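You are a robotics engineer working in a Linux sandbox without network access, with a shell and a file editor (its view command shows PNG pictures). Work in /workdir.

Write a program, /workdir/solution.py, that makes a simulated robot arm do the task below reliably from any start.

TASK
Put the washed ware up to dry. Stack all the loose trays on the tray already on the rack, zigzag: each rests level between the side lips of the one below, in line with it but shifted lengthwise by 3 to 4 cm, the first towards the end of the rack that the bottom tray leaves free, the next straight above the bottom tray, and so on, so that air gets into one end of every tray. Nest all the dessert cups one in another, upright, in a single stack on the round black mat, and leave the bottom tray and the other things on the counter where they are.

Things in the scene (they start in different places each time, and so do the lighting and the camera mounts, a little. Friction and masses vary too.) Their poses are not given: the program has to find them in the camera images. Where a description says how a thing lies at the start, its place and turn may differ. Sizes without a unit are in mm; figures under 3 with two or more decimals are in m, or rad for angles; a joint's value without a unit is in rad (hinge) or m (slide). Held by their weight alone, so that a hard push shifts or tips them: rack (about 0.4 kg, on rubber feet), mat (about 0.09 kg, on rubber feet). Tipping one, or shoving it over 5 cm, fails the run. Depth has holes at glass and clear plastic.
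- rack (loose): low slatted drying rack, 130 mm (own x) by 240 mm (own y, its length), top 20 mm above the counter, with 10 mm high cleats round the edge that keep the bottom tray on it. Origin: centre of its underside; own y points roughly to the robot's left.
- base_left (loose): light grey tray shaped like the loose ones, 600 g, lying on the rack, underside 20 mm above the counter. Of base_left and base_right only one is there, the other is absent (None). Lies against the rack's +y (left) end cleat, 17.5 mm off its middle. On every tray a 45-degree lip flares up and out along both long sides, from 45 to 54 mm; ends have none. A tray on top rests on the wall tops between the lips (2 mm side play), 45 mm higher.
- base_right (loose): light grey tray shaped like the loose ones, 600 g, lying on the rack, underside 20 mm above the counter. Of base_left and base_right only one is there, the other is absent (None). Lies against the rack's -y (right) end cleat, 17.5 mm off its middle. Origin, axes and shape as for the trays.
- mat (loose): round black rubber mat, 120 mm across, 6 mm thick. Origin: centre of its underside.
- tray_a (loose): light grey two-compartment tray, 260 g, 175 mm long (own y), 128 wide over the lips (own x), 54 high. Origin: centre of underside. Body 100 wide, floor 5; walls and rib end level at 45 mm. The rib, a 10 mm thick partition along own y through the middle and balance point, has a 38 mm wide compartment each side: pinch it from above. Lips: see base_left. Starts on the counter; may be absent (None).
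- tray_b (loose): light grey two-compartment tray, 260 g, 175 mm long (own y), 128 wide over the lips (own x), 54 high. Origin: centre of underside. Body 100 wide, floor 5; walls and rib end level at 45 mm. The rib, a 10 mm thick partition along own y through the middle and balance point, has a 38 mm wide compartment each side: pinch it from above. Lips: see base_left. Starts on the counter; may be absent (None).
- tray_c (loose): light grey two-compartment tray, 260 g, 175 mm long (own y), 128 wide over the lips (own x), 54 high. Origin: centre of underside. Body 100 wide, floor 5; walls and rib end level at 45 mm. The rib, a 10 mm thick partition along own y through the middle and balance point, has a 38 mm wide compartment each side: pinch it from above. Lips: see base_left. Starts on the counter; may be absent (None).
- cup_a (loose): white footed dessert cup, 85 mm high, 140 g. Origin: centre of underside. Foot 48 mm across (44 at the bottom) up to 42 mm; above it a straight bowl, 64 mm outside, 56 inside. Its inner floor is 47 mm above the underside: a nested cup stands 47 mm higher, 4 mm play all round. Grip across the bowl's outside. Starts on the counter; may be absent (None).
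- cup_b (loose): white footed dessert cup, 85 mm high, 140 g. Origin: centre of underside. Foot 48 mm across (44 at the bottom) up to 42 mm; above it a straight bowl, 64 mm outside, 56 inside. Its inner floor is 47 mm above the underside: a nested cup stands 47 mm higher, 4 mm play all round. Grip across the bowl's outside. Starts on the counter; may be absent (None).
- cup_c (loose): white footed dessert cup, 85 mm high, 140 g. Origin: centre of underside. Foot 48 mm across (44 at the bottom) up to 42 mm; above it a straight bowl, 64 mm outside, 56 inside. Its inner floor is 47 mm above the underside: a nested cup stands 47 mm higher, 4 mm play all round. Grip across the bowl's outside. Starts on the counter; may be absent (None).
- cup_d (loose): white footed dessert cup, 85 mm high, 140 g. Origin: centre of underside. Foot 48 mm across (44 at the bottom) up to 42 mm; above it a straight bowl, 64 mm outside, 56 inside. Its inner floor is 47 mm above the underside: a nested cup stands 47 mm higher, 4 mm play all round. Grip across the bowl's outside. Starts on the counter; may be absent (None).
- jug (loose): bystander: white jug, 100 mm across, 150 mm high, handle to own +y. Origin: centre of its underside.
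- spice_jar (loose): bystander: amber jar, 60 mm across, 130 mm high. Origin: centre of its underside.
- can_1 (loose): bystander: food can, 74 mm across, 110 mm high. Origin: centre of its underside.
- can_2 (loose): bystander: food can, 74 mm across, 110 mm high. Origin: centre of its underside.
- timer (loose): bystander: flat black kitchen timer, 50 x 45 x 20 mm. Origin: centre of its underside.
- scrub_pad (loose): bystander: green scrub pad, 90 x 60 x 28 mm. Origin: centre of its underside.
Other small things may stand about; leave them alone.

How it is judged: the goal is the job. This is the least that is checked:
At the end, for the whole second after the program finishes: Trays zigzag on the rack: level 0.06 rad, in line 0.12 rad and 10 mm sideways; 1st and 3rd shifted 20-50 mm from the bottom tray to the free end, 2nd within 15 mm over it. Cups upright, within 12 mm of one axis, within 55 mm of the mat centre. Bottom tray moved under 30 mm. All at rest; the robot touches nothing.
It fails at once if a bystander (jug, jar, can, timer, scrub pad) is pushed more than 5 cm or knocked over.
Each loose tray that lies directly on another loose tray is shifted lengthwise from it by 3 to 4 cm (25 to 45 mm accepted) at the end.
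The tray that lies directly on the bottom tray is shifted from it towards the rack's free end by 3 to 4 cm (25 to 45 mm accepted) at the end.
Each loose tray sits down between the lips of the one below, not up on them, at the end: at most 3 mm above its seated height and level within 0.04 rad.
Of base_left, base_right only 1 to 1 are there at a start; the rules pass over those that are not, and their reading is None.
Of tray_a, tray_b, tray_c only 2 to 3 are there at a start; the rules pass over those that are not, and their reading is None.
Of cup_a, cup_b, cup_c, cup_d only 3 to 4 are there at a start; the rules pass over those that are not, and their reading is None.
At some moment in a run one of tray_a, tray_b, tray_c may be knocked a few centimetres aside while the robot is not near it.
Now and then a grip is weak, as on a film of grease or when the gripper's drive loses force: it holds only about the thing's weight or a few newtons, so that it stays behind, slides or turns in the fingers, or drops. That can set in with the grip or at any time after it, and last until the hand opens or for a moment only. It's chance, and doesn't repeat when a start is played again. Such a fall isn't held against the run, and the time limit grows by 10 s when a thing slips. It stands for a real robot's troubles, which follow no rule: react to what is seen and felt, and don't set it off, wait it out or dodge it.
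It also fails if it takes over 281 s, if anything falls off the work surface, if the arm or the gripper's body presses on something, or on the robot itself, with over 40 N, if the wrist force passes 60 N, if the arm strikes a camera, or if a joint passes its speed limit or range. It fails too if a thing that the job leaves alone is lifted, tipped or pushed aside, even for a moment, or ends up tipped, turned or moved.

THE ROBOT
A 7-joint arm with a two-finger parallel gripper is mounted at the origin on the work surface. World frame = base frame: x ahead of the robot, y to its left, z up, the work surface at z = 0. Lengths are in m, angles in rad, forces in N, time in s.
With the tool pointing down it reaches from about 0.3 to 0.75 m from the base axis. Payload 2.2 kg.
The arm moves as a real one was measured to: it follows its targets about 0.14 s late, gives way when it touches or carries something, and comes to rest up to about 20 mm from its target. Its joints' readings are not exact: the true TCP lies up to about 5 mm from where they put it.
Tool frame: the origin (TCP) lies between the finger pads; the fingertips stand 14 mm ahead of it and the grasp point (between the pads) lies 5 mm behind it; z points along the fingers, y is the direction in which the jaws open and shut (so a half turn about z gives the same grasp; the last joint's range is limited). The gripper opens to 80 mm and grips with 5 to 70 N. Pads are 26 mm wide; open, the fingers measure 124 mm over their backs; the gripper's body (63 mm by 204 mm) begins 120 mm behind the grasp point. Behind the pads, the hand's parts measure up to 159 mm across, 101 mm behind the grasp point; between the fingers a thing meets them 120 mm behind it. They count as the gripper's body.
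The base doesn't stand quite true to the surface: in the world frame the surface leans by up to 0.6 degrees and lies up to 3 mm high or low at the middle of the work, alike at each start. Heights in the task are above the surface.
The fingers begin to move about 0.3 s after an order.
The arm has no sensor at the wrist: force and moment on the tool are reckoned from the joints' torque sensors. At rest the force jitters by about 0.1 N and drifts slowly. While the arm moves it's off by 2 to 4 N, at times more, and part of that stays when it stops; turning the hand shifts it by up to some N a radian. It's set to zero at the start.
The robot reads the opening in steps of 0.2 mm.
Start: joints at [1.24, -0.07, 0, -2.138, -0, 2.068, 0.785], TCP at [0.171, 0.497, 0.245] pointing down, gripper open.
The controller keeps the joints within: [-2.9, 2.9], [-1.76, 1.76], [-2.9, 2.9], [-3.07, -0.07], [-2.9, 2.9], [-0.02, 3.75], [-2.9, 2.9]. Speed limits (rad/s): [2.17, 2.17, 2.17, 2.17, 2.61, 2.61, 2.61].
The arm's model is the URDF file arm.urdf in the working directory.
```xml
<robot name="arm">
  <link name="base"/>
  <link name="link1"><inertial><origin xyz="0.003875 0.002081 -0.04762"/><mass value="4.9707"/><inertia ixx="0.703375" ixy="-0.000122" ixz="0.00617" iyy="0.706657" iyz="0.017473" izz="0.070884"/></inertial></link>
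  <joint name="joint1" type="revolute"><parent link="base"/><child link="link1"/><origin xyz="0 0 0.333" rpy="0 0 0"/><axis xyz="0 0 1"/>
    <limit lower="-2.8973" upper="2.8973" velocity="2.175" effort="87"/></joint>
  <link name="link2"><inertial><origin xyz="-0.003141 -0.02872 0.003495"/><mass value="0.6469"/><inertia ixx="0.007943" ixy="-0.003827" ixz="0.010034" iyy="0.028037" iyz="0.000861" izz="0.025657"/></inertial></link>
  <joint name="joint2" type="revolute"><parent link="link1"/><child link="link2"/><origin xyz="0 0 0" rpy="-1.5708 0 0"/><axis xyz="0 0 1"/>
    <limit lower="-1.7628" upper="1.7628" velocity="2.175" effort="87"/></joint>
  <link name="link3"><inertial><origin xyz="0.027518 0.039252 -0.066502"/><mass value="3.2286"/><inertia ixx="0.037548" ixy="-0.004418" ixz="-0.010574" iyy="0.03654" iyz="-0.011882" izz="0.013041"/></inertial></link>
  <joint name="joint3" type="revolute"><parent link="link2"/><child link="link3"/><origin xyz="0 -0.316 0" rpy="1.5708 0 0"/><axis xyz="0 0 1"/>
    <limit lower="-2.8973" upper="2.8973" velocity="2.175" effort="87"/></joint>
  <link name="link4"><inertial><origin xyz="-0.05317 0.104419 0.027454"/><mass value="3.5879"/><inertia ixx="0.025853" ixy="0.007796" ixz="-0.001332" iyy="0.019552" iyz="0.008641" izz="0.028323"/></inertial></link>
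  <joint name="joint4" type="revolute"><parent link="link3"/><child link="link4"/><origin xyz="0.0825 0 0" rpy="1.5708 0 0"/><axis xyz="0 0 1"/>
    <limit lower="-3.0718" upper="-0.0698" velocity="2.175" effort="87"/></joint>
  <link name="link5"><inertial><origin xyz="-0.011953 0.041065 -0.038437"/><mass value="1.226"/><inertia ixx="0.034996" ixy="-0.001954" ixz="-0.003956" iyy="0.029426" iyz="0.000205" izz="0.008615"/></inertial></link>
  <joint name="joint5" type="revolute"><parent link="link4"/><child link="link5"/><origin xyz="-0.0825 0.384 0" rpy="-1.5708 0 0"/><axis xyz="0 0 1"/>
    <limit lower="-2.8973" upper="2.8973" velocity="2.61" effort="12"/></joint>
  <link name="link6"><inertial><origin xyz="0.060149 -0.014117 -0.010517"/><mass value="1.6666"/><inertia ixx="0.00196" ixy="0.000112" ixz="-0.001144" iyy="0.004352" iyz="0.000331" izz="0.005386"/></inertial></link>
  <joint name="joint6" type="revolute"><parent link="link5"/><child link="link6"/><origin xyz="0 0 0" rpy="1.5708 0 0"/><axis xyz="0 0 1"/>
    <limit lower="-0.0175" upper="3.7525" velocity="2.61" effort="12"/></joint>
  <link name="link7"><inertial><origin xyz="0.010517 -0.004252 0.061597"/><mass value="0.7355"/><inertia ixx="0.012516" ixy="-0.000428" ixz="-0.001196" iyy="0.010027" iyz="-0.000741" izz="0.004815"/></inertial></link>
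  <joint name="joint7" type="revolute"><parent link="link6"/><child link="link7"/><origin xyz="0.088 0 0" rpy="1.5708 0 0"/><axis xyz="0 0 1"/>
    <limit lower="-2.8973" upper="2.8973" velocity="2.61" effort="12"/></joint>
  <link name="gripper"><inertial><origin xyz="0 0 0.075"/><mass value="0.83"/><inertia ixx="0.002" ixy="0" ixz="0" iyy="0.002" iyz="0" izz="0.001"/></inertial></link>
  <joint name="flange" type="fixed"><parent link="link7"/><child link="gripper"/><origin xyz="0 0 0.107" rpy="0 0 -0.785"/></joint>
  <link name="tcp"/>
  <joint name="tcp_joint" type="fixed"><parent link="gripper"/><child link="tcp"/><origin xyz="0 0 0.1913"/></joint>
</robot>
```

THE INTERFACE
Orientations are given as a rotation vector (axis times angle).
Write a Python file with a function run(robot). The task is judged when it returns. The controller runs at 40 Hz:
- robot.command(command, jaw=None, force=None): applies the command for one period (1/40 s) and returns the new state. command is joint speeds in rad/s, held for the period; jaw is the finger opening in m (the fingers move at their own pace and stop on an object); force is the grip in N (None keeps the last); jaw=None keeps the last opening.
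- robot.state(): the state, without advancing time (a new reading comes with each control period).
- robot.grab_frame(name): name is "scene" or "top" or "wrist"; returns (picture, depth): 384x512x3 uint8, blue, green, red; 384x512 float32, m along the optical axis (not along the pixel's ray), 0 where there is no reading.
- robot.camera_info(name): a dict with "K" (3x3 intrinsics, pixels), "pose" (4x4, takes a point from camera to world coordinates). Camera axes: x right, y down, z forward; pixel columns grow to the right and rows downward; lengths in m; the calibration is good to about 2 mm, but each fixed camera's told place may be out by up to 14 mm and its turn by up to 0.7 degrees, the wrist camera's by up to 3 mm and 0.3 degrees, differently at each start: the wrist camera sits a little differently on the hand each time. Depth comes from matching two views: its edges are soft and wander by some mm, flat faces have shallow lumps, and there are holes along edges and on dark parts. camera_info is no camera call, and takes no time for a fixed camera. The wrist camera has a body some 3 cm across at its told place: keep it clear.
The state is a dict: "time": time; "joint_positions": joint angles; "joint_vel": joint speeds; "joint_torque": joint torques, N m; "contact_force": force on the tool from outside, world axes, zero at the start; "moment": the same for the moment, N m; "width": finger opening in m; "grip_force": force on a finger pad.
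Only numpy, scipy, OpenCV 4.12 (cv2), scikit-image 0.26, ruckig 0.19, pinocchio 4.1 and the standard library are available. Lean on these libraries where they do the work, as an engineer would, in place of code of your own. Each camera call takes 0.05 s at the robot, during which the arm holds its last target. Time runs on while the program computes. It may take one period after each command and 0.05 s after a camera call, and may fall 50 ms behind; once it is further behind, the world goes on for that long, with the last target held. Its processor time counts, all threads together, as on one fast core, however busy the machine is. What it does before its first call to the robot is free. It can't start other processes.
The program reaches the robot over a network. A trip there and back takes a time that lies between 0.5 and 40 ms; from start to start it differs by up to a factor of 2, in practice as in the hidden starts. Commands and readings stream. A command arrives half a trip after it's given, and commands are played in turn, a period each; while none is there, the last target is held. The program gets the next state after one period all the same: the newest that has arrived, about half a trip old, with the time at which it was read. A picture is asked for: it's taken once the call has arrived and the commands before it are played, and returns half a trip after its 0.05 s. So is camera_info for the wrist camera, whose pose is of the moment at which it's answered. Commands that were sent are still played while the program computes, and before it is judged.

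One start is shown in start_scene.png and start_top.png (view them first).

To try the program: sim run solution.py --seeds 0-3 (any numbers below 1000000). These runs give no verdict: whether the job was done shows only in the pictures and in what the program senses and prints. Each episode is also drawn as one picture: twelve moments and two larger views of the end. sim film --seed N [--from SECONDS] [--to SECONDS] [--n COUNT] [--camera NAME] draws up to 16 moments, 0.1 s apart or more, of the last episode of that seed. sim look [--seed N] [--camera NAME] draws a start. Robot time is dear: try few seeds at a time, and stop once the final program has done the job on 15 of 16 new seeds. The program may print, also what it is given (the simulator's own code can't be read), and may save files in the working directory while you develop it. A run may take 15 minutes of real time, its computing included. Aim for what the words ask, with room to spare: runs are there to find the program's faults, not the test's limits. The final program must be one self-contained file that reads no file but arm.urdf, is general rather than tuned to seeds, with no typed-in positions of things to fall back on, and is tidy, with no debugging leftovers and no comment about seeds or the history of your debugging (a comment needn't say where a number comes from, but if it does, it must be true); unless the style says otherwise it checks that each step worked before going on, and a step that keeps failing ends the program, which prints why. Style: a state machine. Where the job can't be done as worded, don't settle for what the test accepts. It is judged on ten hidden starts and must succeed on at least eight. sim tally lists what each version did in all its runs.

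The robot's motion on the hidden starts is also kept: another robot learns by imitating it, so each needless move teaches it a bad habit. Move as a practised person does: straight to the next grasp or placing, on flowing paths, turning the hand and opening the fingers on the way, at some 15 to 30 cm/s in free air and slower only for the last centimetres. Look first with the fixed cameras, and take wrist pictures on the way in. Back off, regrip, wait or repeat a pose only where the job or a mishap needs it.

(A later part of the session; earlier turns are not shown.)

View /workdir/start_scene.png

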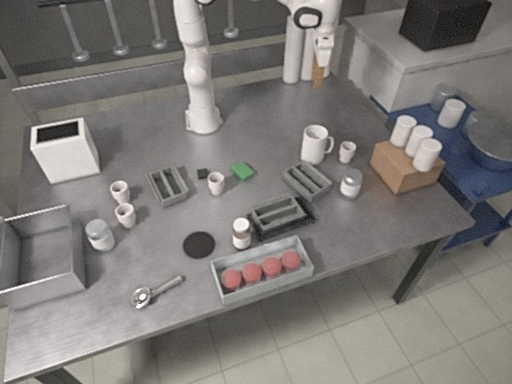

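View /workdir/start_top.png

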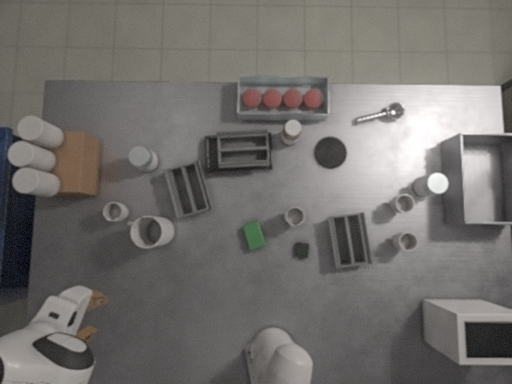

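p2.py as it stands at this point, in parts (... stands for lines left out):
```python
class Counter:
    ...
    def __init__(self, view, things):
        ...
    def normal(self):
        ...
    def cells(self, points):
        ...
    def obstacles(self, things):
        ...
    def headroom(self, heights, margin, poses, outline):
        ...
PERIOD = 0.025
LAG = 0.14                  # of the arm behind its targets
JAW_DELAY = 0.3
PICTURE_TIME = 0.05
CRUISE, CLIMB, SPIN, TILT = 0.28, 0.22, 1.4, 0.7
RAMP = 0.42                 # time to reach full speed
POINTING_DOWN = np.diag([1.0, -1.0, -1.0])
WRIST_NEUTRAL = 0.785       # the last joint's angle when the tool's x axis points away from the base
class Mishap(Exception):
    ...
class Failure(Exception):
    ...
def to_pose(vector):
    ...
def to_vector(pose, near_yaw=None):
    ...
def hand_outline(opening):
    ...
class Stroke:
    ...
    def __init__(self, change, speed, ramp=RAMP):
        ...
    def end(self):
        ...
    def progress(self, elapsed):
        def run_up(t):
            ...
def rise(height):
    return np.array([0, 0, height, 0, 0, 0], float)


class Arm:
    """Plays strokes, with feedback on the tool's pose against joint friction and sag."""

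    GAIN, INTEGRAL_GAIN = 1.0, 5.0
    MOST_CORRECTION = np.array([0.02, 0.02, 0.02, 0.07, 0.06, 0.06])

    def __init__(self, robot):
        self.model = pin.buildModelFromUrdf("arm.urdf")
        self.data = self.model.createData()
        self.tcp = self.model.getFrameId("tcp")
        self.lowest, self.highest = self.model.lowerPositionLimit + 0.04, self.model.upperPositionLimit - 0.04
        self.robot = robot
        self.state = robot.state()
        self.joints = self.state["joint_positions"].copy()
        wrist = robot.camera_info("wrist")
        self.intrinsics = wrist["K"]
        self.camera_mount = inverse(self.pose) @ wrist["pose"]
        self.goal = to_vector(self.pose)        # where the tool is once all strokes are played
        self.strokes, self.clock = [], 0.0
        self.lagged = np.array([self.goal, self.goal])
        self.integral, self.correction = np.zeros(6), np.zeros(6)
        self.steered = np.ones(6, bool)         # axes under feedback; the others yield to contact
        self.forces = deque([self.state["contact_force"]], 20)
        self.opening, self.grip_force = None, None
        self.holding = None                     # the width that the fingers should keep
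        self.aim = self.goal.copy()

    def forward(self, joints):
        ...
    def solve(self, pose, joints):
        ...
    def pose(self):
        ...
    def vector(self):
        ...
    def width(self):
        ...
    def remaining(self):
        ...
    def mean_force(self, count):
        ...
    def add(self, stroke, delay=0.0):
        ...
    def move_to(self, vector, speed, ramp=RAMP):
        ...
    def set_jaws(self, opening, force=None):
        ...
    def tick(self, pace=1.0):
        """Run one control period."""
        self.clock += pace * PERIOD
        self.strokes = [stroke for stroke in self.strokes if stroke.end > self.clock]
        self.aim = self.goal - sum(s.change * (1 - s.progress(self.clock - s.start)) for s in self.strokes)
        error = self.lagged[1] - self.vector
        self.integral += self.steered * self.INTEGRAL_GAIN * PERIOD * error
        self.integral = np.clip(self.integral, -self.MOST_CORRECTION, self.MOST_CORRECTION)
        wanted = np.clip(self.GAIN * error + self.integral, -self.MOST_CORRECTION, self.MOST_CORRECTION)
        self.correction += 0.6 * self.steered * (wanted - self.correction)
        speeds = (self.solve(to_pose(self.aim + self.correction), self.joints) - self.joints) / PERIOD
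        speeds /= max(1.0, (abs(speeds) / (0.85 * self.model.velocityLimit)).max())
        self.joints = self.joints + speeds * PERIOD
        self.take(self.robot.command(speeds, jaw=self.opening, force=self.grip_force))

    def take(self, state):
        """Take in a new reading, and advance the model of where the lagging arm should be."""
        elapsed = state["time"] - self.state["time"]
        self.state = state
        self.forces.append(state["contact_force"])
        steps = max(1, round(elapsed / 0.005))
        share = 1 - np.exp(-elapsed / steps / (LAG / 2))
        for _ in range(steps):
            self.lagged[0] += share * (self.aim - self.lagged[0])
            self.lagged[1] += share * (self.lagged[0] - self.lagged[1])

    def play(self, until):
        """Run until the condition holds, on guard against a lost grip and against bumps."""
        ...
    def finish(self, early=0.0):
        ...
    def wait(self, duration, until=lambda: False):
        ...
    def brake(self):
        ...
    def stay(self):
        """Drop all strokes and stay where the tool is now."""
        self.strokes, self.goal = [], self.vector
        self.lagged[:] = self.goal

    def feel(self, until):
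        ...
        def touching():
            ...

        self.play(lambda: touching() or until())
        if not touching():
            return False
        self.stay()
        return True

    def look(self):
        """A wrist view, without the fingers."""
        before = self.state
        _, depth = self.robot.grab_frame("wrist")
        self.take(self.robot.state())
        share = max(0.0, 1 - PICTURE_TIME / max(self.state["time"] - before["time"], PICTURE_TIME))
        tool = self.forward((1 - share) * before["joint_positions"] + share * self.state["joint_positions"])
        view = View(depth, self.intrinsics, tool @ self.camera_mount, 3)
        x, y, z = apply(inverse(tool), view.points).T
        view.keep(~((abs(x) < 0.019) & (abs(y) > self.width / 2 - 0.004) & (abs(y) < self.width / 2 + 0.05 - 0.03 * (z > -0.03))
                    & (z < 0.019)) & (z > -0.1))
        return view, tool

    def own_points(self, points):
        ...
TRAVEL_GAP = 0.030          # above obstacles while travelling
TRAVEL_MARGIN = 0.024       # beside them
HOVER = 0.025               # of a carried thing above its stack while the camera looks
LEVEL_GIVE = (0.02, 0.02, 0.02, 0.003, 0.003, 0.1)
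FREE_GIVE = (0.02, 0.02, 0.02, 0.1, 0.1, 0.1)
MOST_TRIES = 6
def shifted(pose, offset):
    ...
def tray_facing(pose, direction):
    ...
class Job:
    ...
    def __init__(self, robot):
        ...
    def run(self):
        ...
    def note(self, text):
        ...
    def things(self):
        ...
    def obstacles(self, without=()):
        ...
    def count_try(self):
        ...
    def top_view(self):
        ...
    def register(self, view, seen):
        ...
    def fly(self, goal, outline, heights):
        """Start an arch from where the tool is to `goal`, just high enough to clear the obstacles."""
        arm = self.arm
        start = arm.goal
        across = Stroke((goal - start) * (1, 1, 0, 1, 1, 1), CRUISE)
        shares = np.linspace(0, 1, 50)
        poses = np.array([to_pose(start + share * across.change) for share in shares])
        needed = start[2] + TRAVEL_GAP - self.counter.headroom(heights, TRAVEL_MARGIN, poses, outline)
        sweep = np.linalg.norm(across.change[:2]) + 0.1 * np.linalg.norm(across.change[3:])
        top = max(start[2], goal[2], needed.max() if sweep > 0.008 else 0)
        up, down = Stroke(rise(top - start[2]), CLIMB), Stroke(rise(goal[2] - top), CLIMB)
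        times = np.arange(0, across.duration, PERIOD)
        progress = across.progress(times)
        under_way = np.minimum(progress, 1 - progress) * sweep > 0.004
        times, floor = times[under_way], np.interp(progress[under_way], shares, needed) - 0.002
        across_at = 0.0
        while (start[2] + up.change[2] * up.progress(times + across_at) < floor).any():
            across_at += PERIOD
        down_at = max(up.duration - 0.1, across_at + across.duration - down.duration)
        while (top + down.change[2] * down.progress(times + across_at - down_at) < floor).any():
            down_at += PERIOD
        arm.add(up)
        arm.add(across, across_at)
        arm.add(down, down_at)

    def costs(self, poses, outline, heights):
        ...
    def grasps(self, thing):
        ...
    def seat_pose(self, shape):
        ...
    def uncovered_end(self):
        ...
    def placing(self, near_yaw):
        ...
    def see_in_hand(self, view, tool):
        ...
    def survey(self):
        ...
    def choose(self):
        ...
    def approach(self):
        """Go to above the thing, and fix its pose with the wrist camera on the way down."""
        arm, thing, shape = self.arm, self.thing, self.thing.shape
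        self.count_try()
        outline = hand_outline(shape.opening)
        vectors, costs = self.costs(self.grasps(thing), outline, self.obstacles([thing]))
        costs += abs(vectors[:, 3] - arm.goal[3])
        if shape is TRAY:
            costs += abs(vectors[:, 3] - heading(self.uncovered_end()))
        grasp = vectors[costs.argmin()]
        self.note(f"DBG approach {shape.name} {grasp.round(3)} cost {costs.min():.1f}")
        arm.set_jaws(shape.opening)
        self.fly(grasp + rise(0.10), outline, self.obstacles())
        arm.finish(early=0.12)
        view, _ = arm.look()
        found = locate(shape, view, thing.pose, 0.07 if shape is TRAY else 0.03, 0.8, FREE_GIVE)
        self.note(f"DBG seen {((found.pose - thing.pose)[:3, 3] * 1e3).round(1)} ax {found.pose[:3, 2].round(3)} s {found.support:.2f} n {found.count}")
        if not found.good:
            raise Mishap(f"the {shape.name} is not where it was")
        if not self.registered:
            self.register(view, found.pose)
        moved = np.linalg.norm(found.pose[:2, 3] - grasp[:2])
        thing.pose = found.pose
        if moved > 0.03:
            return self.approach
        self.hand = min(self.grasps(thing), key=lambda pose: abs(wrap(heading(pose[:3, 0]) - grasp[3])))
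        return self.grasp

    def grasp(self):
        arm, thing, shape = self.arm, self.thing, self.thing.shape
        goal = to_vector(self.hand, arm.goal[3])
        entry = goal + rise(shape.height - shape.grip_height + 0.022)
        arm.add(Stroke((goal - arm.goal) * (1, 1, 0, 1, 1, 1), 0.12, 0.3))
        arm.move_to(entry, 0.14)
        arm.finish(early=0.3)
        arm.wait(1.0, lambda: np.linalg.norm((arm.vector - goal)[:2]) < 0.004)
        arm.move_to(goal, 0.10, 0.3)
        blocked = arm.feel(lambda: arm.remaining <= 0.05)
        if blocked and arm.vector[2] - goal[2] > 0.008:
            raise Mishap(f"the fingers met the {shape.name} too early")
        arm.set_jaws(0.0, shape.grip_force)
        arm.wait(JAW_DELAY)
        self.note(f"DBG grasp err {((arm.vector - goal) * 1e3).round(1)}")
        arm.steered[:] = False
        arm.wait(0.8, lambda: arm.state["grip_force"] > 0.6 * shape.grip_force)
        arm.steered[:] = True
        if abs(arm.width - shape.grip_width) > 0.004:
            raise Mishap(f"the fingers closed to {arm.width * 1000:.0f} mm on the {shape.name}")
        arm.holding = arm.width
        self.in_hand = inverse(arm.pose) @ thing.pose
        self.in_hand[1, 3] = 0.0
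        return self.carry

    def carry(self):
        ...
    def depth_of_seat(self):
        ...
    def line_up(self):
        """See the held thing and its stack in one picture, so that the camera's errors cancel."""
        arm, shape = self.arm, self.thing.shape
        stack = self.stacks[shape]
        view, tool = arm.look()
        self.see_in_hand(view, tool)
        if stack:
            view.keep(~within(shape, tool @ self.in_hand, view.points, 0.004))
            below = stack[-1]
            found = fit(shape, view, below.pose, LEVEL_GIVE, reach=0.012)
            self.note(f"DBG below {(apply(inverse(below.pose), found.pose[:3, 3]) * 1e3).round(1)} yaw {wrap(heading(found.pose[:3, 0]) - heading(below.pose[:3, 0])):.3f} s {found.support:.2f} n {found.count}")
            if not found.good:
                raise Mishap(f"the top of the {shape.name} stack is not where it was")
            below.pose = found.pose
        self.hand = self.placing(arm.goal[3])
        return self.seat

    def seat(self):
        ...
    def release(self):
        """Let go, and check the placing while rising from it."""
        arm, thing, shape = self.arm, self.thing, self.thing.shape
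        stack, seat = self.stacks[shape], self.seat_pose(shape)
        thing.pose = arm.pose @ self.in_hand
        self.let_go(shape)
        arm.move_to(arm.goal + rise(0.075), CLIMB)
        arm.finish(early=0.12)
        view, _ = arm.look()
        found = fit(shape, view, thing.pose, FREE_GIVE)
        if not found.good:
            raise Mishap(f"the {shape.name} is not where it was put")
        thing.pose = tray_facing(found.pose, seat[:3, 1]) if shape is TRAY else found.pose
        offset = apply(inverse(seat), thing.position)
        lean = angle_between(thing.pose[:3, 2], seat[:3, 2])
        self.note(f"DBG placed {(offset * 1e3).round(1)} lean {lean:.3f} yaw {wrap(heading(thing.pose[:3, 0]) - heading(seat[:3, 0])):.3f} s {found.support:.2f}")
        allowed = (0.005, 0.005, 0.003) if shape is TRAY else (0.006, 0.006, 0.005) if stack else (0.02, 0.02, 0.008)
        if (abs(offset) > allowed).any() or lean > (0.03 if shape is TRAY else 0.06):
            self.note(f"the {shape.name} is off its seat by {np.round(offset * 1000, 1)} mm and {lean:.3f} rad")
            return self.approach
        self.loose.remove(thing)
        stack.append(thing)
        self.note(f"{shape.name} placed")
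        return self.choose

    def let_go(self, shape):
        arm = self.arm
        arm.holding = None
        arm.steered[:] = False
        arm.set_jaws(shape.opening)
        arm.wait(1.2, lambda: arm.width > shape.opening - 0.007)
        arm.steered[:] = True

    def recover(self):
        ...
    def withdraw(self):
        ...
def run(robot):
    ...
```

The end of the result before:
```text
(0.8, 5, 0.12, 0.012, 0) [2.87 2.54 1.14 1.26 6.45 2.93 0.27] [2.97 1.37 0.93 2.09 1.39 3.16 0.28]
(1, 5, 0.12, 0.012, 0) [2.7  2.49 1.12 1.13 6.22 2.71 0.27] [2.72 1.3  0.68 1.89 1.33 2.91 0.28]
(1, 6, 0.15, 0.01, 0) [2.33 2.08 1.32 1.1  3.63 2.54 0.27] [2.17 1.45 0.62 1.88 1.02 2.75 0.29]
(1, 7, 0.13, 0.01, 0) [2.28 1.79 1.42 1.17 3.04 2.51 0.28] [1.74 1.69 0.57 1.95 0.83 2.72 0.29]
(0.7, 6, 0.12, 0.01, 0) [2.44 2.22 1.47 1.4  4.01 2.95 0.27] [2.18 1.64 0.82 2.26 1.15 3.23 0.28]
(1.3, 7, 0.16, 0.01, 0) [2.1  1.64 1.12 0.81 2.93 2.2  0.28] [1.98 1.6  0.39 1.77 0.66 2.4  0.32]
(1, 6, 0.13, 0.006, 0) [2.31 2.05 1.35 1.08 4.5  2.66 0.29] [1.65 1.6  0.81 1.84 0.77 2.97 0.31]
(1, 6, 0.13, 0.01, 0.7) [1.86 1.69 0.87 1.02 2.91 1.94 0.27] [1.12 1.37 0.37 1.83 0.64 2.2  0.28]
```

```bash
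cd /workdir; python3 - <<'E'
s=open('p2.py').read()
def rep(a,b):
    global s
    assert a in s,a
    s=s.replace(a,b)
rep('''    GAIN, INTEGRAL_GAIN = 1.0, 5.0
''','''    GAIN = np.repeat([1.1, 0.55], 3)
    DAMPING = np.repeat([0.14, 0.04], 3)
    INERTIA = np.repeat([0.008, 0.0], 3)        # lead per unit of acceleration
    INTEGRAL_GAIN = 6.5
''')
rep('''        self.integral, self.correction = np.zeros(6), np.zeros(6)
        self.steered = np.ones(6, bool)         # axes under feedback; the others yield to contact
''','''        self.error, self.error_rate, self.integral, self.correction = np.zeros((4, 6))
        self.yielding = False                   # feedback is frozen while the tool is held by a contact
''')
a=s.index("        self.aim = self.goal - sum(");b=s.index("        speeds = (self.solve")
s=s[:a]+'''        before, self.aim, after = (
            self.goal - sum(s.change * (1 - s.progress(self.clock + step - s.start)) for s in self.strokes)
            for step in (-PERIOD, 0, PERIOD))
        if not self.yielding:
            most = self.MOST_CORRECTION
            self.integral = np.clip(self.integral + self.INTEGRAL_GAIN * PERIOD * self.error, -most, most)
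            self.correction = np.clip(
                self.integral + self.GAIN * self.error + self.DAMPING * self.error_rate
                + self.INERTIA * pace ** 2 * (before - 2 * self.aim + after) / PERIOD ** 2, -1.5 * most, 1.5 * most)
'''+s[b:]
rep('''            self.lagged[1] += share * (self.lagged[0] - self.lagged[1])
''','''            self.lagged[1] += share * (self.lagged[0] - self.lagged[1])
        error = self.lagged[1] - self.vector
        self.error, self.error_rate = error, (error - self.error) / max(elapsed, PERIOD)
''')
rep('''        self.lagged[:] = self.goal
''','''        self.lagged[:] = self.aim = self.goal
        self.error, self.error_rate, self.correction = np.zeros(6), np.zeros(6), self.integral.copy()
''')
rep("arm.steered[:] = False","arm.yielding = True"); rep("arm.steered[:] = True","arm.yielding = False")
rep("def look(self):","def look(self, stride=3):"); rep("self.camera_mount, 3)","self.camera_mount, stride)")
rep("        view, tool = arm.look()\n        self.see_in_hand","        view, tool = arm.look(stride=2)\n        self.see_in_hand")
rep("across_at + across.duration - down.duration)","across_at + across.duration - max(down.duration - 0.3, 0))")
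rep("down_at = max(up.duration - 0.1, ","down_at = max(up.duration - 0.1, ")
rep('''        arm.finish(early=0.12)
        view, _ = arm.look()
        found = locate(shape, view, thing.pose, 0.07 if shape is TRAY else 0.03, 0.8, FREE_GIVE)
''','''        arm.finish(early=0.2)
        view, _ = arm.look()
        found = locate(shape, view, thing.pose, 0.06 if shape is TRAY else 0.03, 0.06, FREE_GIVE)
        if found.support < 0.9:
            found = max(found, locate(shape, view, thing.pose, 0.08 if shape is TRAY else 0.04, np.pi, FREE_GIVE),
                        key=lambda candidate: candidate.support)
''')
rep("        self.in_hand[1, 3] = 0.0\n","        self.note(f'DBG predicted {(self.in_hand[:3, 3] * 1e3).round(1)}')\n        self.in_hand[1, 3] = 0.0\n")
rep("        arm.add(down, down_at)\n","        if down.change[2] < 0:\n            arm.add(down, down_at)\n")
open('p2.py','w').write(s)
E
cat p1.py p2.py rec.py > dev.py; time sim run dev.py --seeds 1-4 > o.txt; cat o.txt
```

```text
seed 1: ran (53.85 s, 0.41 s of it while the program computed)
  peaks (forces smoothed over 0.04 s; joint_speed as a share of its limit): {'wrist_N': 7.87, 'joint_speed': 0.48}
  printed:
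    tag 18473633
       0.0 s  found 2 loose trays and 4 cups
       0.0 s  DBG approach tray [ 0.404  0.295  0.027 -0.461 -0.     0.   ] cost 2.7
       2.4 s  DBG seen [13.1  0.8 -0.4] ax [-0.011 -0.006  1.   ] s 0.97 n 1022
       2.4 s  DBG register [0.0131 0.0008] [ 0.0113  0.0071 -0.0069]
       3.9 s  DBG grasp err [ 0.1  0.1 -1.7 -0.3  0.9  0.3]
       4.2 s  DBG predicted [ 0.1  0.2 25.3]
       4.7 s  DBG in hand [ 1.7 -1.7 23.9] ax [-0.001 -0.001 -1.   ] [-1.     0.002  0.001] s 0.97 n 1102 w 0.0081 f 40.0
       6.5 s  DBG in hand [ 1.5 -1.8 24. ] ax [-0.001 -0.    -1.   ] [-1.     0.001  0.001] s 0.99 n 1080 w 0.0081 f 40.0
       6.5 s  DBG below [1.7 0.5 1.8] yaw 0.009 s 0.93 n 794
       7.4 s  DBG entry err [-1.4  0.3 17.1  3.9  1.2  0.2]
       8.0 s  DBG seat touched True err [ 0.4 -0.1 -0.  -0.2 -0.7 -1.3]
       9.2 s  DBG placed [1.1 1.7 0.9] lean 0.005 yaw 0.003 s 0.97
       9.2 s  tray placed
       9.2 s  DBG approach tray [ 0.626  0.272  0.029  1.648 -0.006 -0.012] cost 3.1
      12.0 s  DBG seen [-0.8 -5.6 -0.2] ax [-0.011  0.001  1.   ] s 0.96 n 950
      13.5 s  DBG grasp err [-0.2  0.1 -1.3 -0.1 -0.5 -0. ]
      13.8 s  DBG predicted [-0.  -0.3 25.6]
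      14.3 s  DBG in hand [ 1.4 -2.1 24.6] ax [ 0.     0.001 -1.   ] [ 1.    -0.004  0.   ] s 0.98 n 1095 w 0.0081 f 40.0
      16.3 s  DBG in hand [ 2.2 -2.1 24.6] ax [-0.     0.001 -1.   ] [ 1.    -0.002 -0.   ] s 0.99 n 1118 w 0.0081 f 40.0
      16.3 s  DBG below [-3.7 -3.5 -1.5] yaw -0.002 s 0.94 n 597
      16.9 s  DBG entry err [-0.1  0.5 22.7 -0.7 -2.   0.6]
      17.5 s  DBG seat touched True err [-0.   0.7  0.7 -1.  -2.9 -0.5]
      18.7 s  DBG placed [ 0.6 -1.6  1.6] lean 0.010 yaw -0.001 s 0.98
      18.7 s  tray placed
      18.7 s  DBG approach cup [ 0.46   0.136  0.061  2.618  0.006 -0.012] cost 0.9
      19.9 s  DBG seen [-2.4 -7.5  0.9] ax [-0.009 -0.01   1.   ] s 0.86 n 327
      21.5 s  DBG grasp err [ 0.5  0.5 -1.6  0.3 -2.  -1. ]
      21.7 s  DBG predicted [ 0.1 -0.9 60.4]
      22.2 s  DBG in hand [ 0.8 -2.7 59.4] ax [ 0.009  0.009 -1.   ] [0.499 0.867 0.012] s 0.98 n 1032 w 0.0612 f 30.0
      24.3 s  DBG in hand [ 0.7 -2.8 59.4] ax [ 0.01   0.011 -1.   ] [0.499 0.867 0.015] s 0.96 n 1166 w 0.0612 f 30.0
      24.9 s  DBG entry err [-0.8  0.8 15.  -0.   0.7 -2.5]
      25.2 s  DBG seat touched True err [-0.5  0.8  4.1 -0.6 -1.5 -2.4]
      26.4 s  DBG placed [-0.7  1.1  4.8] lean 0.011 yaw -0.301 s 0.97
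      26.4 s  cup placed
      26.4 s  DBG approach cup [ 4.560e-01 -3.240e-01  5.800e-02  2.319e+00  2.000e-03 -1.300e-02] cost 0.0
      27.2 s  DBG seen [-3.  -6.5  4.7] ax [-0.011  0.014  1.   ] s 0.93 n 421
      28.7 s  DBG grasp err [ 0.1 -0.7 -1.5  1.8  0.1  1.4]
      29.0 s  DBG predicted [ 0.5 -0.2 60.5]
      29.5 s  DBG in hand [ 2.7 -1.9 60.6] ax [-0.007 -0.002 -1.   ] [ 0.731  0.682 -0.007] s 0.98 n 1017 w 0.0606 f 30.8
      30.3 s  DBG in hand [ 2.7 -1.9 60.6] ax [-0.008 -0.003 -1.   ] [ 0.732  0.681 -0.007] s 0.98 n 1134 w 0.0606 f 30.8
      30.3 s  DBG below [ 0.4 -1.  -1. ] yaw -0.000 s 0.85 n 205
      30.9 s  DBG entry err [-1.1  0.3 50.4 -1.4 -3.1  1.6]
      32.0 s  DBG seat touched True err [ 0.8 -0.6  0.2  0.1  2.4  0. ]
      33.2 s  DBG placed [ 1.  -1.   1.1] lean 0.015 yaw 0.297 s 0.93
      33.2 s  cup placed
      33.2 s  DBG approach cup [ 0.552 -0.436  0.058  1.571 -0.007 -0.011] cost 0.7
      34.6 s  DBG seen [-1.3 -5.2  4.9] ax [-0.008  0.005  1.   ] s 0.90 n 357
      36.2 s  DBG grasp err [ 0.1 -0.3 -1.1  3.9 -0.1 -0.7]
      36.4 s  DBG predicted [ 0.3 -0.4 60.8]
      36.9 s  DBG in hand [ 0.7 -2.3 60.3] ax [ 0.003  0.004 -1.   ] [1.    0.005 0.003] s 0.97 n 1038 w 0.0623 f 30.0
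      37.9 s  DBG in hand [ 0.8 -2.4 60.2] ax [ 0.001  0.005 -1.   ] [1.    0.006 0.001] s 0.99 n 1177 w 0.0623 f 30.0
      37.9 s  DBG below [-1.9  0.5 -1. ] yaw -0.002 s 0.93 n 315
      38.8 s  DBG entry err [-1.3  0.1 44.9 -7.3  0.7  1.7]
      40.0 s  DBG seat touched True err [ 0.8 -0.2  0.  -0.2 -0.  -2.7]
      41.1 s  DBG placed [ 1.4 -0.7  1. ] lean 0.013 yaw 0.004 s 0.94
      41.1 s  cup placed
      41.1 s  DBG approach cup [ 0.432  0.484  0.063  0.524 -0.013  0.   ] cost 1.0
      44.2 s  DBG seen [-2.7 -5.6 -0.4] ax [-0.01  -0.011  1.   ] s 0.92 n 343
      45.8 s  DBG grasp err [ 0.1  0.5 -1.4  0.2 -0.1  0.4]
      46.0 s  DBG predicted [-0.4 -0.  60.4]
      46.5 s  DBG in hand [-0.7 -1.9 59. ] ax [ 0.001 -0.001 -1.   ] [ 0.5   -0.866  0.001] s 0.99 n 1061 w 0.0622 f 30.0
      49.1 s  DBG in hand [-0.5 -1.9 59. ] ax [-0.001 -0.002 -1.   ] [ 0.499 -0.866  0.001] s 0.98 n 801 w 0.0622 f 30.0
      49.1 s  DBG below [-0.7  2.2 -0.7] yaw 0.001 s 0.90 n 251
      49.7 s  DBG entry err [ 0.1 -0.1 52.6  0.5  3.8  5.1]
      50.9 s  DBG seat touched True err [ 1.1 -0.6 -0.4 -0.1 -2.7 -3. ]
      52.0 s  DBG placed [ 1.1 -1.2 -0.5] lean 0.007 yaw 0.001 s 0.99
      52.0 s  cup placed
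      52.5 s  all trays and cups are stacked
seed 2: ran (66.45 s, 0.82 s of it while the program computed)
  peaks (forces smoothed over 0.04 s; joint_speed as a share of its limit): {'wrist_N': 5.58, 'joint_speed': 0.68}
  printed:
    tag 18473508
       0.0 s  found 3 loose trays and 4 cups
       0.0 s  DBG approach tray [ 0.36   0.243  0.027  1.709  0.    -0.   ] cost 3.9
       2.6 s  DBG seen [3.8 2.2 0.7] ax [-0.013 -0.003  1.   ] s 0.93 n 971
       2.6 s  DBG register [0.0038 0.0022] [ 0.0127  0.0044 -0.0045]
       4.1 s  DBG grasp err [-0.1 -0.2 -2.  -0.2  0.3  0.8]
       4.4 s  DBG predicted [-0.   0.3 24.9]
       4.9 s  DBG in hand [-0.2  0.6 25.4] ax [ 0.002 -0.002 -1.   ] [1.    0.002 0.002] s 0.99 n 1081 w 0.0079 f 40.0
       7.8 s  DBG in hand [ 0.1  0.9 25.6] ax [ 0.001 -0.002 -1.   ] [1.    0.    0.001] s 0.99 n 1073 w 0.0079 f 40.0
       7.8 s  DBG below [-0.8  6.1 -0.5] yaw 0.019 s 0.86 n 643
       8.4 s  DBG entry err [ 0.   1.4 21.7  1.6  1.5 -2.9]
       9.0 s  DBG seat touched True err [-0.2 -0.1 -0.7  0.  -0.6 -0.3]
      10.2 s  DBG placed [ 0.5  0.2 -0.4] lean 0.003 yaw -0.003 s 0.96
      10.2 s  tray placed
      10.2 s  DBG approach tray [ 0.679 -0.194  0.03  -0.103 -0.012  0.006] cost 3.1
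      12.0 s  DBG seen [-1.6  1.  -0.2] ax [-0.011  0.003  1.   ] s 0.95 n 960
      13.5 s  DBG grasp err [-0.3 -0.2 -1.2 -0.4 -0.  -1.6]
      13.8 s  DBG predicted [ 0.2 -0.3 25.8]
      14.3 s  DBG in hand [-1.4  0.7 26.3] ax [ 0.001 -0.001 -1.   ] [-1.    -0.003 -0.001] s 0.98 n 1052 w 0.0079 f 40.0
      16.1 s  DBG in hand [-0.9  0.9 26.2] ax [ 0.001 -0.002 -1.   ] [-1.     0.002 -0.001] s 0.98 n 1045 w 0.0079 f 40.0
      16.1 s  DBG below [ 1.3 -4.5 -0.7] yaw -0.003 s 0.91 n 727
      16.7 s  DBG entry err [-1.  -0.9 20.3 -0.2  1.2  1.4]
      17.4 s  DBG seat touched True err [ 2.2  0.1  0.4  0.3 -0.1 -2.5]
      18.6 s  DBG placed [ 2.8 -0.6  0.7] lean 0.006 yaw -0.003 s 0.97
      18.6 s  tray placed
      18.6 s  DBG approach tray [ 0.396 -0.238  0.026 -0.049 -0.012  0.005] cost 3.1
      20.4 s  DBG seen [ 0.1 -0.6  0.9] ax [-0.009  0.004  1.   ] s 0.96 n 953
      21.9 s  DBG grasp err [-0.3  0.2 -1.9  0.2  0.3  0.5]
      22.2 s  DBG predicted [ 0.1  0.3 25.2]
      22.7 s  DBG in hand [-0.2  0.7 25.6] ax [ 0. -0. -1.] [-1. -0. -0.] s 0.98 n 1049 w 0.0079 f 40.0
      24.6 s  DBG in hand [-0.3  0.8 25.7] ax [ 0.001 -0.001 -1.   ] [-1.    -0.001 -0.001] s 0.99 n 1069 w 0.0079 f 40.0
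      24.6 s  DBG below [-1.3  4.4  0.2] yaw 0.004 s 0.96 n 686
      25.4 s  DBG entry err [-0.1 -1.2 16.5 -3.  -7.8  1. ]
      26.1 s  DBG seat touched True err [-1.  -0.1 -0.4  0.2  0.1  0.7]
      27.2 s  DBG placed [-0.6 -0.1 -0.3] lean 0.005 yaw -0.001 s 0.97
      27.2 s  tray placed
      27.2 s  DBG approach cup [ 0.463 -0.014  0.063 -0.673 -0.007  0.011] cost 1.0
      28.6 s  DBG seen [-4.3  3.6 -1.2] ax [-0.008  0.003  1.   ] s 0.89 n 328
      30.1 s  DBG grasp err [ 0.6 -0.5 -1.6 -0.7 -1.2 -2.8]
      30.4 s  DBG predicted [-0.9 -0.  60.4]
      30.9 s  DBG in hand [-1.8  0.5 59.9] ax [ 0.005  0.007 -1.   ] [-0.622 -0.783 -0.008] s 0.98 n 1047 w 0.0608 f 30.0
      32.3 s  DBG in hand [-1.7  0.8 60. ] ax [ 0.003  0.004 -1.   ] [-0.622 -0.783 -0.005] s 0.98 n 793 w 0.0608 f 30.0
      32.9 s  DBG entry err [ 0.  -0.7 15.6 -0.3 -4.7 -0.5]
      33.4 s  DBG seat touched True err [-0.1 -1.4 -1.1 -0.5 -4.9 -1.8]
      34.6 s  DBG placed [ 0.  -1.5  0.1] lean 0.003 yaw -0.003 s 0.96
      34.6 s  cup placed
      34.6 s  DBG approach cup [ 0.379  0.454  0.064 -0.673 -0.007  0.011] cost 0.0
      36.0 s  DBG seen [-3.2 -5.8 -0.3] ax [-0.004 -0.012  1.   ] s 0.95 n 404
      37.5 s  DBG grasp err [ 0.3  0.6 -1.4  0.1  0.4 -0. ]
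      37.8 s  DBG predicted [ 0.   0.7 60.5]
      38.3 s  DBG in hand [-0.2  0.9 60.9] ax [-0.009 -0.001 -1.   ] [-0.622 -0.783  0.006] s 0.99 n 1046 w 0.0608 f 30.4
      39.5 s  DBG in hand [-0.2  1.1 60.9] ax [-0.009 -0.001 -1.   ] [-0.622 -0.783  0.007] s 0.99 n 1177 w 0.0608 f 30.3
      39.5 s  DBG below [-0.2  0.2 -0.4] yaw 0.000 s 0.89 n 258
      40.1 s  DBG entry err [-0.2  0.4 52.9  1.2  5.9 -7.7]
      41.2 s  DBG seat touched True err [ 0.2  1.  -0.6 -0.2  3.   3.7]
      42.4 s  DBG placed [ 0.9  1.5 -0.6] lean 0.003 yaw 0.000 s 0.97
      42.4 s  cup placed
      42.4 s  DBG approach cup [ 0.379 -0.374  0.061 -0.673 -0.007  0.011] cost 0.0
      45.3 s  DBG seen [-2.3  8.2  1.7] ax [-0.008  0.006  1.   ] s 0.93 n 340
      46.9 s  DBG grasp err [ 0.7 -0.4 -1.6 -2.6  0.1  1.9]
      47.1 s  DBG predicted [-0.9  0.9 60.3]
      47.6 s  DBG in hand [-1.3  0.7 61. ] ax [ 0.004  0.002 -1.   ] [-0.627 -0.779 -0.004] s 0.98 n 1058 w 0.0622 f 30.3
      50.4 s  DBG in hand [-1.2  1.  61.1] ax [ 0.006 -0.001 -1.   ] [-0.627 -0.779 -0.003] s 0.98 n 794 w 0.0622 f 30.3
      50.4 s  DBG below [-0.2 -0.1  0.3] yaw 0.000 s 0.92 n 244
      51.1 s  DBG entry err [-0.3 -1.2 47.2 -7.3 -4.1 -1.5]
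      52.2 s  DBG seat touched True err [ 0.7  0.1 -0.4  0.  -1.1  1.7]
      53.4 s  DBG placed [ 1.   0.3 -0.2] lean 0.005 yaw 0.010 s 0.97
      53.4 s  cup placed
      53.4 s  DBG approach cup [ 0.587 -0.438  0.063  0.374 -0.013 -0.001] cost 1.0
      56.4 s  DBG seen [-5.2 12.9  1.4] ax [-0.014  0.004  1.   ] s 0.91 n 346
      58.0 s  DBG grasp err [-0.5  0.3 -1.3 -1.2 -0.5  0. ]
      58.2 s  DBG predicted [ 0.1  0.5 60.7]
      58.7 s  DBG in hand [ 0.4  0.5 61.4] ax [ 0.006  0.004 -1.   ] [ 0.364 -0.932 -0.001] s 0.98 n 1063 w 0.0623 f 30.1
      61.5 s  DBG in hand [ 0.6  0.6 61.4] ax [ 0.004  0.003 -1.   ] [ 0.364 -0.931 -0.001] s 0.99 n 802 w 0.0623 f 30.1
      61.5 s  DBG below [ 0.  -2.9  0.4] yaw 0.001 s 0.85 n 201
      62.2 s  DBG entry err [ 1.  -0.6 46.8 -6.8  0.6 -4.1]
      63.4 s  DBG seat touched True err [ 0.9  0.3 -0.8  0.  -4.  -0. ]
      64.6 s  DBG placed [ 1.3 -0.4 -0.5] lean 0.007 yaw -0.005 s 0.97
      64.6 s  cup placed
      65.0 s  all trays and cups are stacked
seed 3: ran (46.54 s, 0.77 s of it while the program computed)
  peaks (forces smoothed over 0.04 s; joint_speed as a share of its limit): {'wrist_N': 10.19, 'joint_speed': 0.67}
  printed:
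    tag 18473527
       0.0 s  found 2 loose trays and 3 cups
       0.0 s  DBG approach tray [ 0.588  0.351  0.027  1.016 -0.     0.   ] cost 2.7
       3.0 s  DBG seen [2.2 2.8 3. ] ax [-0.009 -0.004  1.   ] s 0.94 n 969
       3.0 s  DBG register [0.0022 0.0028] [ 0.0099  0.0044 -0.0047]
       4.5 s  DBG grasp err [-0.  -0.2 -1.3  3.2 -0.4 -0. ]
       4.7 s  DBG predicted [ 0.1  0.  25.6]
       5.2 s  DBG in hand [-0.1  0.  24.6] ax [-0.     0.002 -1.   ] [-1.  0.  0.] s 0.98 n 1075 w 0.0081 f 40.0
       7.6 s  DBG in hand [ 0.6  0.3 24.6] ax [-0.002  0.002 -1.   ] [-1.     0.001  0.002] s 0.99 n 1069 w 0.0079 f 40.0
       7.6 s  DBG below [0.4 1.7 1. ] yaw -0.027 s 0.90 n 769
       8.3 s  DBG entry err [-1.3  0.4 19.  -0.5 -0.5 -1.2]
       8.9 s  DBG seat touched True err [ 1.9  0.1 -0.2 -0.  -1.  -0.5]
      10.1 s  DBG placed [3.  1.1 0.7] lean 0.007 yaw 0.001 s 0.97
      10.1 s  tray placed
      10.1 s  DBG approach tray [ 0.578 -0.173  0.028  0.532 -0.011 -0.001] cost 3.1
      12.2 s  DBG seen [ 0.5 -0.9  1.3] ax [-0.007 -0.001  1.   ] s 0.96 n 960
      13.7 s  DBG grasp err [-0.1 -0.1 -1.4 -0.1 -0.  -0.1]
      13.9 s  DBG predicted [-0.  -0.1 25.7]
      14.4 s  DBG in hand [ 1.4  0.1 25.4] ax [-0.001  0.002 -1.   ] [-1.     0.001  0.001] s 0.99 n 1095 w 0.0079 f 40.0
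      16.1 s  DBG in hand [ 1.4 -0.  25.4] ax [-0.     0.003 -1.   ] [-1.    -0.001  0.   ] s 0.99 n 1084 w 0.0079 f 40.0
      16.1 s  DBG below [-0.1 -0.7 -1.5] yaw -0.010 s 0.96 n 738
      16.9 s  DBG entry err [ 0.7 -1.2 16.8  4.3  5.4  0.5]
      17.6 s  DBG seat touched True err [ 0.3  0.1  0.6 -3.4  0.4 -1.4]
      18.8 s  DBG placed [ 0.9 -1.4  1.5] lean 0.006 yaw 0.004 s 0.98
      18.8 s  tray placed
      18.8 s  DBG approach cup [ 0.454 -0.077  0.061  1.571 -0.004 -0.01 ] cost 0.0
      20.1 s  DBG seen [2.9 3.9 1.4] ax [-0.008  0.002  1.   ] s 0.95 n 327
      21.7 s  DBG grasp err [ 0.5 -0.2 -1.7 -8.1  1.2  1.2]
      21.9 s  DBG predicted [ 0.2 -0.5 60.3]
      22.4 s  DBG in hand [ 1.   0.1 60.1] ax [-0.001 -0.    -1.   ] [ 1.    -0.008 -0.001] s 0.98 n 1032 w 0.0608 f 30.6
      24.4 s  DBG in hand [ 0.9  0.3 60.1] ax [ 0.    -0.003 -1.   ] [ 1.    -0.008  0.   ] s 0.98 n 1163 w 0.0608 f 30.6
      24.9 s  DBG entry err [ 0.2  0.  15.9 -0.1 -0.6 -5.2]
      25.4 s  DBG seat touched True err [-0.6 -0.6  1.2 -0.  -1.1 -1.3]
      26.6 s  DBG placed [-0.3 -0.8  1.2] lean 0.003 yaw 0.007 s 0.94
      26.6 s  cup placed
      26.6 s  DBG approach cup [ 0.366  0.403  0.063  1.571 -0.004 -0.01 ] cost 0.0
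      27.3 s  DBG seen [-2.  -4.6  0.8] ax [-0.009 -0.008  1.   ] s 0.94 n 422
      28.9 s  DBG grasp err [ 0.4  0.3 -1.5  0.4  0.6 -0.4]
      29.1 s  DBG predicted [-0.2 -0.6 60.4]
      29.6 s  DBG in hand [-0.1 -0.2 60.2] ax [ 0.003  0.004 -1.   ] [ 1.    -0.001  0.003] s 0.98 n 1052 w 0.0615 f 30.5
      30.4 s  DBG in hand [-0.1  0.1 60.2] ax [ 0.003  0.003 -1.   ] [ 1.    -0.001  0.003] s 0.98 n 1189 w 0.0615 f 30.5
      30.4 s  DBG below [ 0.2 -0.1  0.2] yaw 0.000 s 0.93 n 244
      31.2 s  DBG entry err [-1.1 -0.8 45.2  0.6  1.6  2. ]
      32.2 s  DBG seat touched True err [ 0.8  0.2  0.   0.2 -0.1 -0.8]
      33.4 s  DBG placed [ 1.3 -0.  -0.2] lean 0.002 yaw -0.010 s 0.95
      33.4 s  cup placed
      33.4 s  DBG approach cup [ 0.462 -0.489  0.06   2.02   0.    -0.011] cost 0.5
      36.8 s  DBG seen [ 4.2 -1.3  3.2] ax [-0.009  0.002  1.   ] s 0.95 n 374
      38.3 s  DBG grasp err [ 0.2 -0.3 -1.3 -0.   0.4  0. ]
      38.5 s  DBG predicted [ 0.3 -0.  60.4]
      39.1 s  DBG in hand [ 0.6 -0.1 60.1] ax [ 0.004  0.004 -1.   ] [0.901 0.435 0.005] s 0.99 n 1056 w 0.0615 f 30.7
      41.9 s  DBG in hand [ 0.5 -0.4 60. ] ax [ 0.002  0.006 -1.   ] [0.901 0.435 0.004] s 1.00 n 800 w 0.0615 f 30.7
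      41.9 s  DBG below [ 0.7 -0.5 -0.1] yaw -0.003 s 0.97 n 232
      42.5 s  DBG entry err [ 0.6  0.8 53.4 -0.5  1.  -1.6]
      43.5 s  DBG seat touched True err [ 0.3  0.3  0.3 -0.  -0.3  0.5]
      44.7 s  DBG placed [1.1 0.6 0.1] lean 0.003 yaw 0.003 s 0.98
      44.7 s  cup placed
      45.2 s  all trays and cups are stacked
seed 4: ran (46.98 s, 0.53 s of it while the program computed)
  peaks (forces smoothed over 0.04 s; joint_speed as a share of its limit): {'wrist_N': 6.42, 'joint_speed': 0.72}
  printed:
    tag 18473666
       0.0 s  found 3 loose trays and 2 cups
       0.0 s  DBG approach tray [ 0.48   0.255  0.027  0.668 -0.    -0.   ] cost 3.0
       2.7 s  DBG seen [10.  -0.4 -1.9] ax [-0.009 -0.003  1.   ] s 0.97 n 994
       2.7 s  DBG register [ 0.01   -0.0004] [ 0.0095  0.0042 -0.0077]
       4.3 s  DBG grasp err [-0.1  0.2 -1.6 -0.5 -0.7  2.1]
       4.5 s  DBG predicted [-0.1  0.7 25.4]
       5.0 s  DBG in hand [ 1.3  0.2 24.2] ax [ 0.001 -0.001 -1.   ] [-1.     0.002 -0.001] s 0.98 n 1068 w 0.0081 f 40.0
       7.2 s  DBG in hand [ 1.1  0.3 24.1] ax [ 0.    -0.001 -1.   ] [-1.     0.001 -0.   ] s 0.99 n 1058 w 0.0081 f 40.0
       7.2 s  DBG below [4.  0.2 0.9] yaw 0.027 s 0.91 n 746
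       7.8 s  DBG entry err [ 0.5  0.3 23.1 -4.2 -0.  -0.8]
       8.4 s  DBG seat touched True err [ 0.8  0.2 -0.3  0.3  0.9 -0.7]
       9.6 s  DBG placed [ 1.7  1.9 -0.3] lean 0.005 yaw 0.004 s 0.98
       9.6 s  tray placed
       9.6 s  DBG approach tray [ 0.417 -0.211  0.024 -0.314 -0.008  0.007] cost 3.1
      11.2 s  DBG seen [4.5 0.2 0.4] ax [-0.009  0.001  1.   ] s 0.96 n 958
      12.7 s  DBG grasp err [-0.3  0.2 -1.9 -0.4  0.5  0.7]
      13.0 s  DBG predicted [ 0.2  0.3 25.1]
      13.5 s  DBG in hand [ 1.7  0.1 25. ] ax [-0.001 -0.001 -1.   ] [-1.     0.002  0.001] s 0.97 n 1068 w 0.0081 f 40.0
      15.4 s  DBG in hand [ 0.9  0.1 25. ] ax [-0.    -0.001 -1.   ] [-1.     0.002  0.   ] s 0.99 n 1056 w 0.0081 f 40.0
      15.4 s  DBG below [ 0.3  0.1 -0.4] yaw -0.004 s 0.95 n 760
      16.0 s  DBG entry err [ 0.  -0.4 22.8  6.6  0.7  1.7]
      16.6 s  DBG seat touched True err [-0.1 -0.1  0.4  0.1  0.4 -0. ]
      17.8 s  DBG placed [ 1.  -1.6  1.5] lean 0.007 yaw 0.003 s 0.97
      17.8 s  tray placed
      17.8 s  DBG approach tray [ 0.672 -0.216  0.025  0.737 -0.01  -0.003] cost 5.8
      19.2 s  DBG seen [4.6 0.8 0.9] ax [-0.01   0.002  1.   ] s 0.95 n 979
      20.8 s  DBG grasp err [-0.3 -0.  -1.2  4.  -0.7 -0. ]
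      21.0 s  DBG predicted [ 0.1  0.2 25.8]
      21.5 s  DBG in hand [ 1.3  0.1 24.7] ax [ 0.001  0.001 -1.   ] [-1.    -0.002 -0.001] s 0.98 n 1088 w 0.0081 f 40.0
      24.2 s  DBG in hand [ 1.1  0.3 24.7] ax [ 0.001  0.001 -1.   ] [-1.     0.001 -0.001] s 0.99 n 1072 w 0.0081 f 40.0
      24.2 s  DBG below [ 0.2 -0.5 -1.2] yaw -0.006 s 0.91 n 670
      24.8 s  DBG entry err [-0.  -0.9 22.8  1.6 -4.4 -0.8]
      25.5 s  DBG seat touched True err [ 0.7 -0.  -0.  -1.5 -0.1  2.8]
      26.7 s  DBG placed [1.5 0.6 1.1] lean 0.005 yaw -0.001 s 0.97
      26.7 s  tray placed
      26.7 s  DBG approach cup [ 0.541 -0.361  0.058 -1.72   0.006  0.009] cost 0.0
      28.6 s  DBG seen [7.4 1.7 3.3] ax [-0.009 -0.005  1.   ] s 0.97 n 351
      30.1 s  DBG grasp err [ 0.9  0.4 -1.2 -2.3  4.3  2.5]
      30.4 s  DBG predicted [ 1.2  1.3 60.7]
      30.9 s  DBG in hand [ 1.4  0.3 61. ] ax [-0.012  0.    -1.   ] [-0.988  0.151  0.012] s 0.98 n 1063 w 0.0622 f 30.0
      33.9 s  DBG in hand [ 1.5  0.2 62.2] ax [-0.013  0.002 -1.   ] [-0.989  0.15   0.014] s 0.99 n 1154 w 0.0610 f 30.0
      34.4 s  DBG entry err [-1.  -1.4 14.1 -6.4 -7.3 -0.6]
      34.8 s  DBG seat touched True err [-0.1  0.   1.7 -0.3  1.2  0.7]
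      36.0 s  DBG placed [0.2 0.1 1.6] lean 0.004 yaw 0.449 s 0.94
      36.0 s  cup placed
      36.0 s  DBG approach cup [ 0.457  0.503  0.061 -0.673 -0.005  0.009] cost 0.6
      37.9 s  DBG seen [-1.6 -2.4  1.4] ax [-0.014 -0.     1.   ] s 0.91 n 384
      39.5 s  DBG grasp err [ 0.6  0.  -1.2 -1.2 -2.3  0.3]
      39.7 s  DBG predicted [-0.5  0.5 60.7]
      40.2 s  DBG in hand [-0.9  0.2 60.7] ax [ 0.005  0.003 -1.   ] [-0.628 -0.778 -0.006] s 0.98 n 1038 w 0.0608 f 30.0
      42.2 s  DBG in hand [-1.1  0.1 60.8] ax [ 0.008  0.002 -1.   ] [-0.629 -0.777 -0.007] s 0.99 n 1164 w 0.0608 f 30.0
      42.2 s  DBG below [0.7 0.5 0.5] yaw -0.001 s 0.79 n 248
      42.9 s  DBG entry err [-0.2  1.1 46.6  5.4  7.8  0.6]
      44.0 s  DBG seat touched True err [ 0.6  0.1 -0.5 -0.1 -1.4  1.3]
      45.2 s  DBG placed [ 0.9 -0.3  0.6] lean 0.000 yaw -0.441 s 0.95
      45.2 s  cup placed
      45.7 s  all trays and cups are stacked
seed 1 drawn, picture: /workdir/pics/film_18_1.png
seed 2 drawn, picture: /workdir/pics/film_18_2.png
seed 3 drawn, picture: /workdir/pics/film_18_3.png
seed 4 drawn, picture: /workdir/pics/film_18_4.png
4 run

real	2m16.618s
user	0m0.029s
sys	0m0.018s
```

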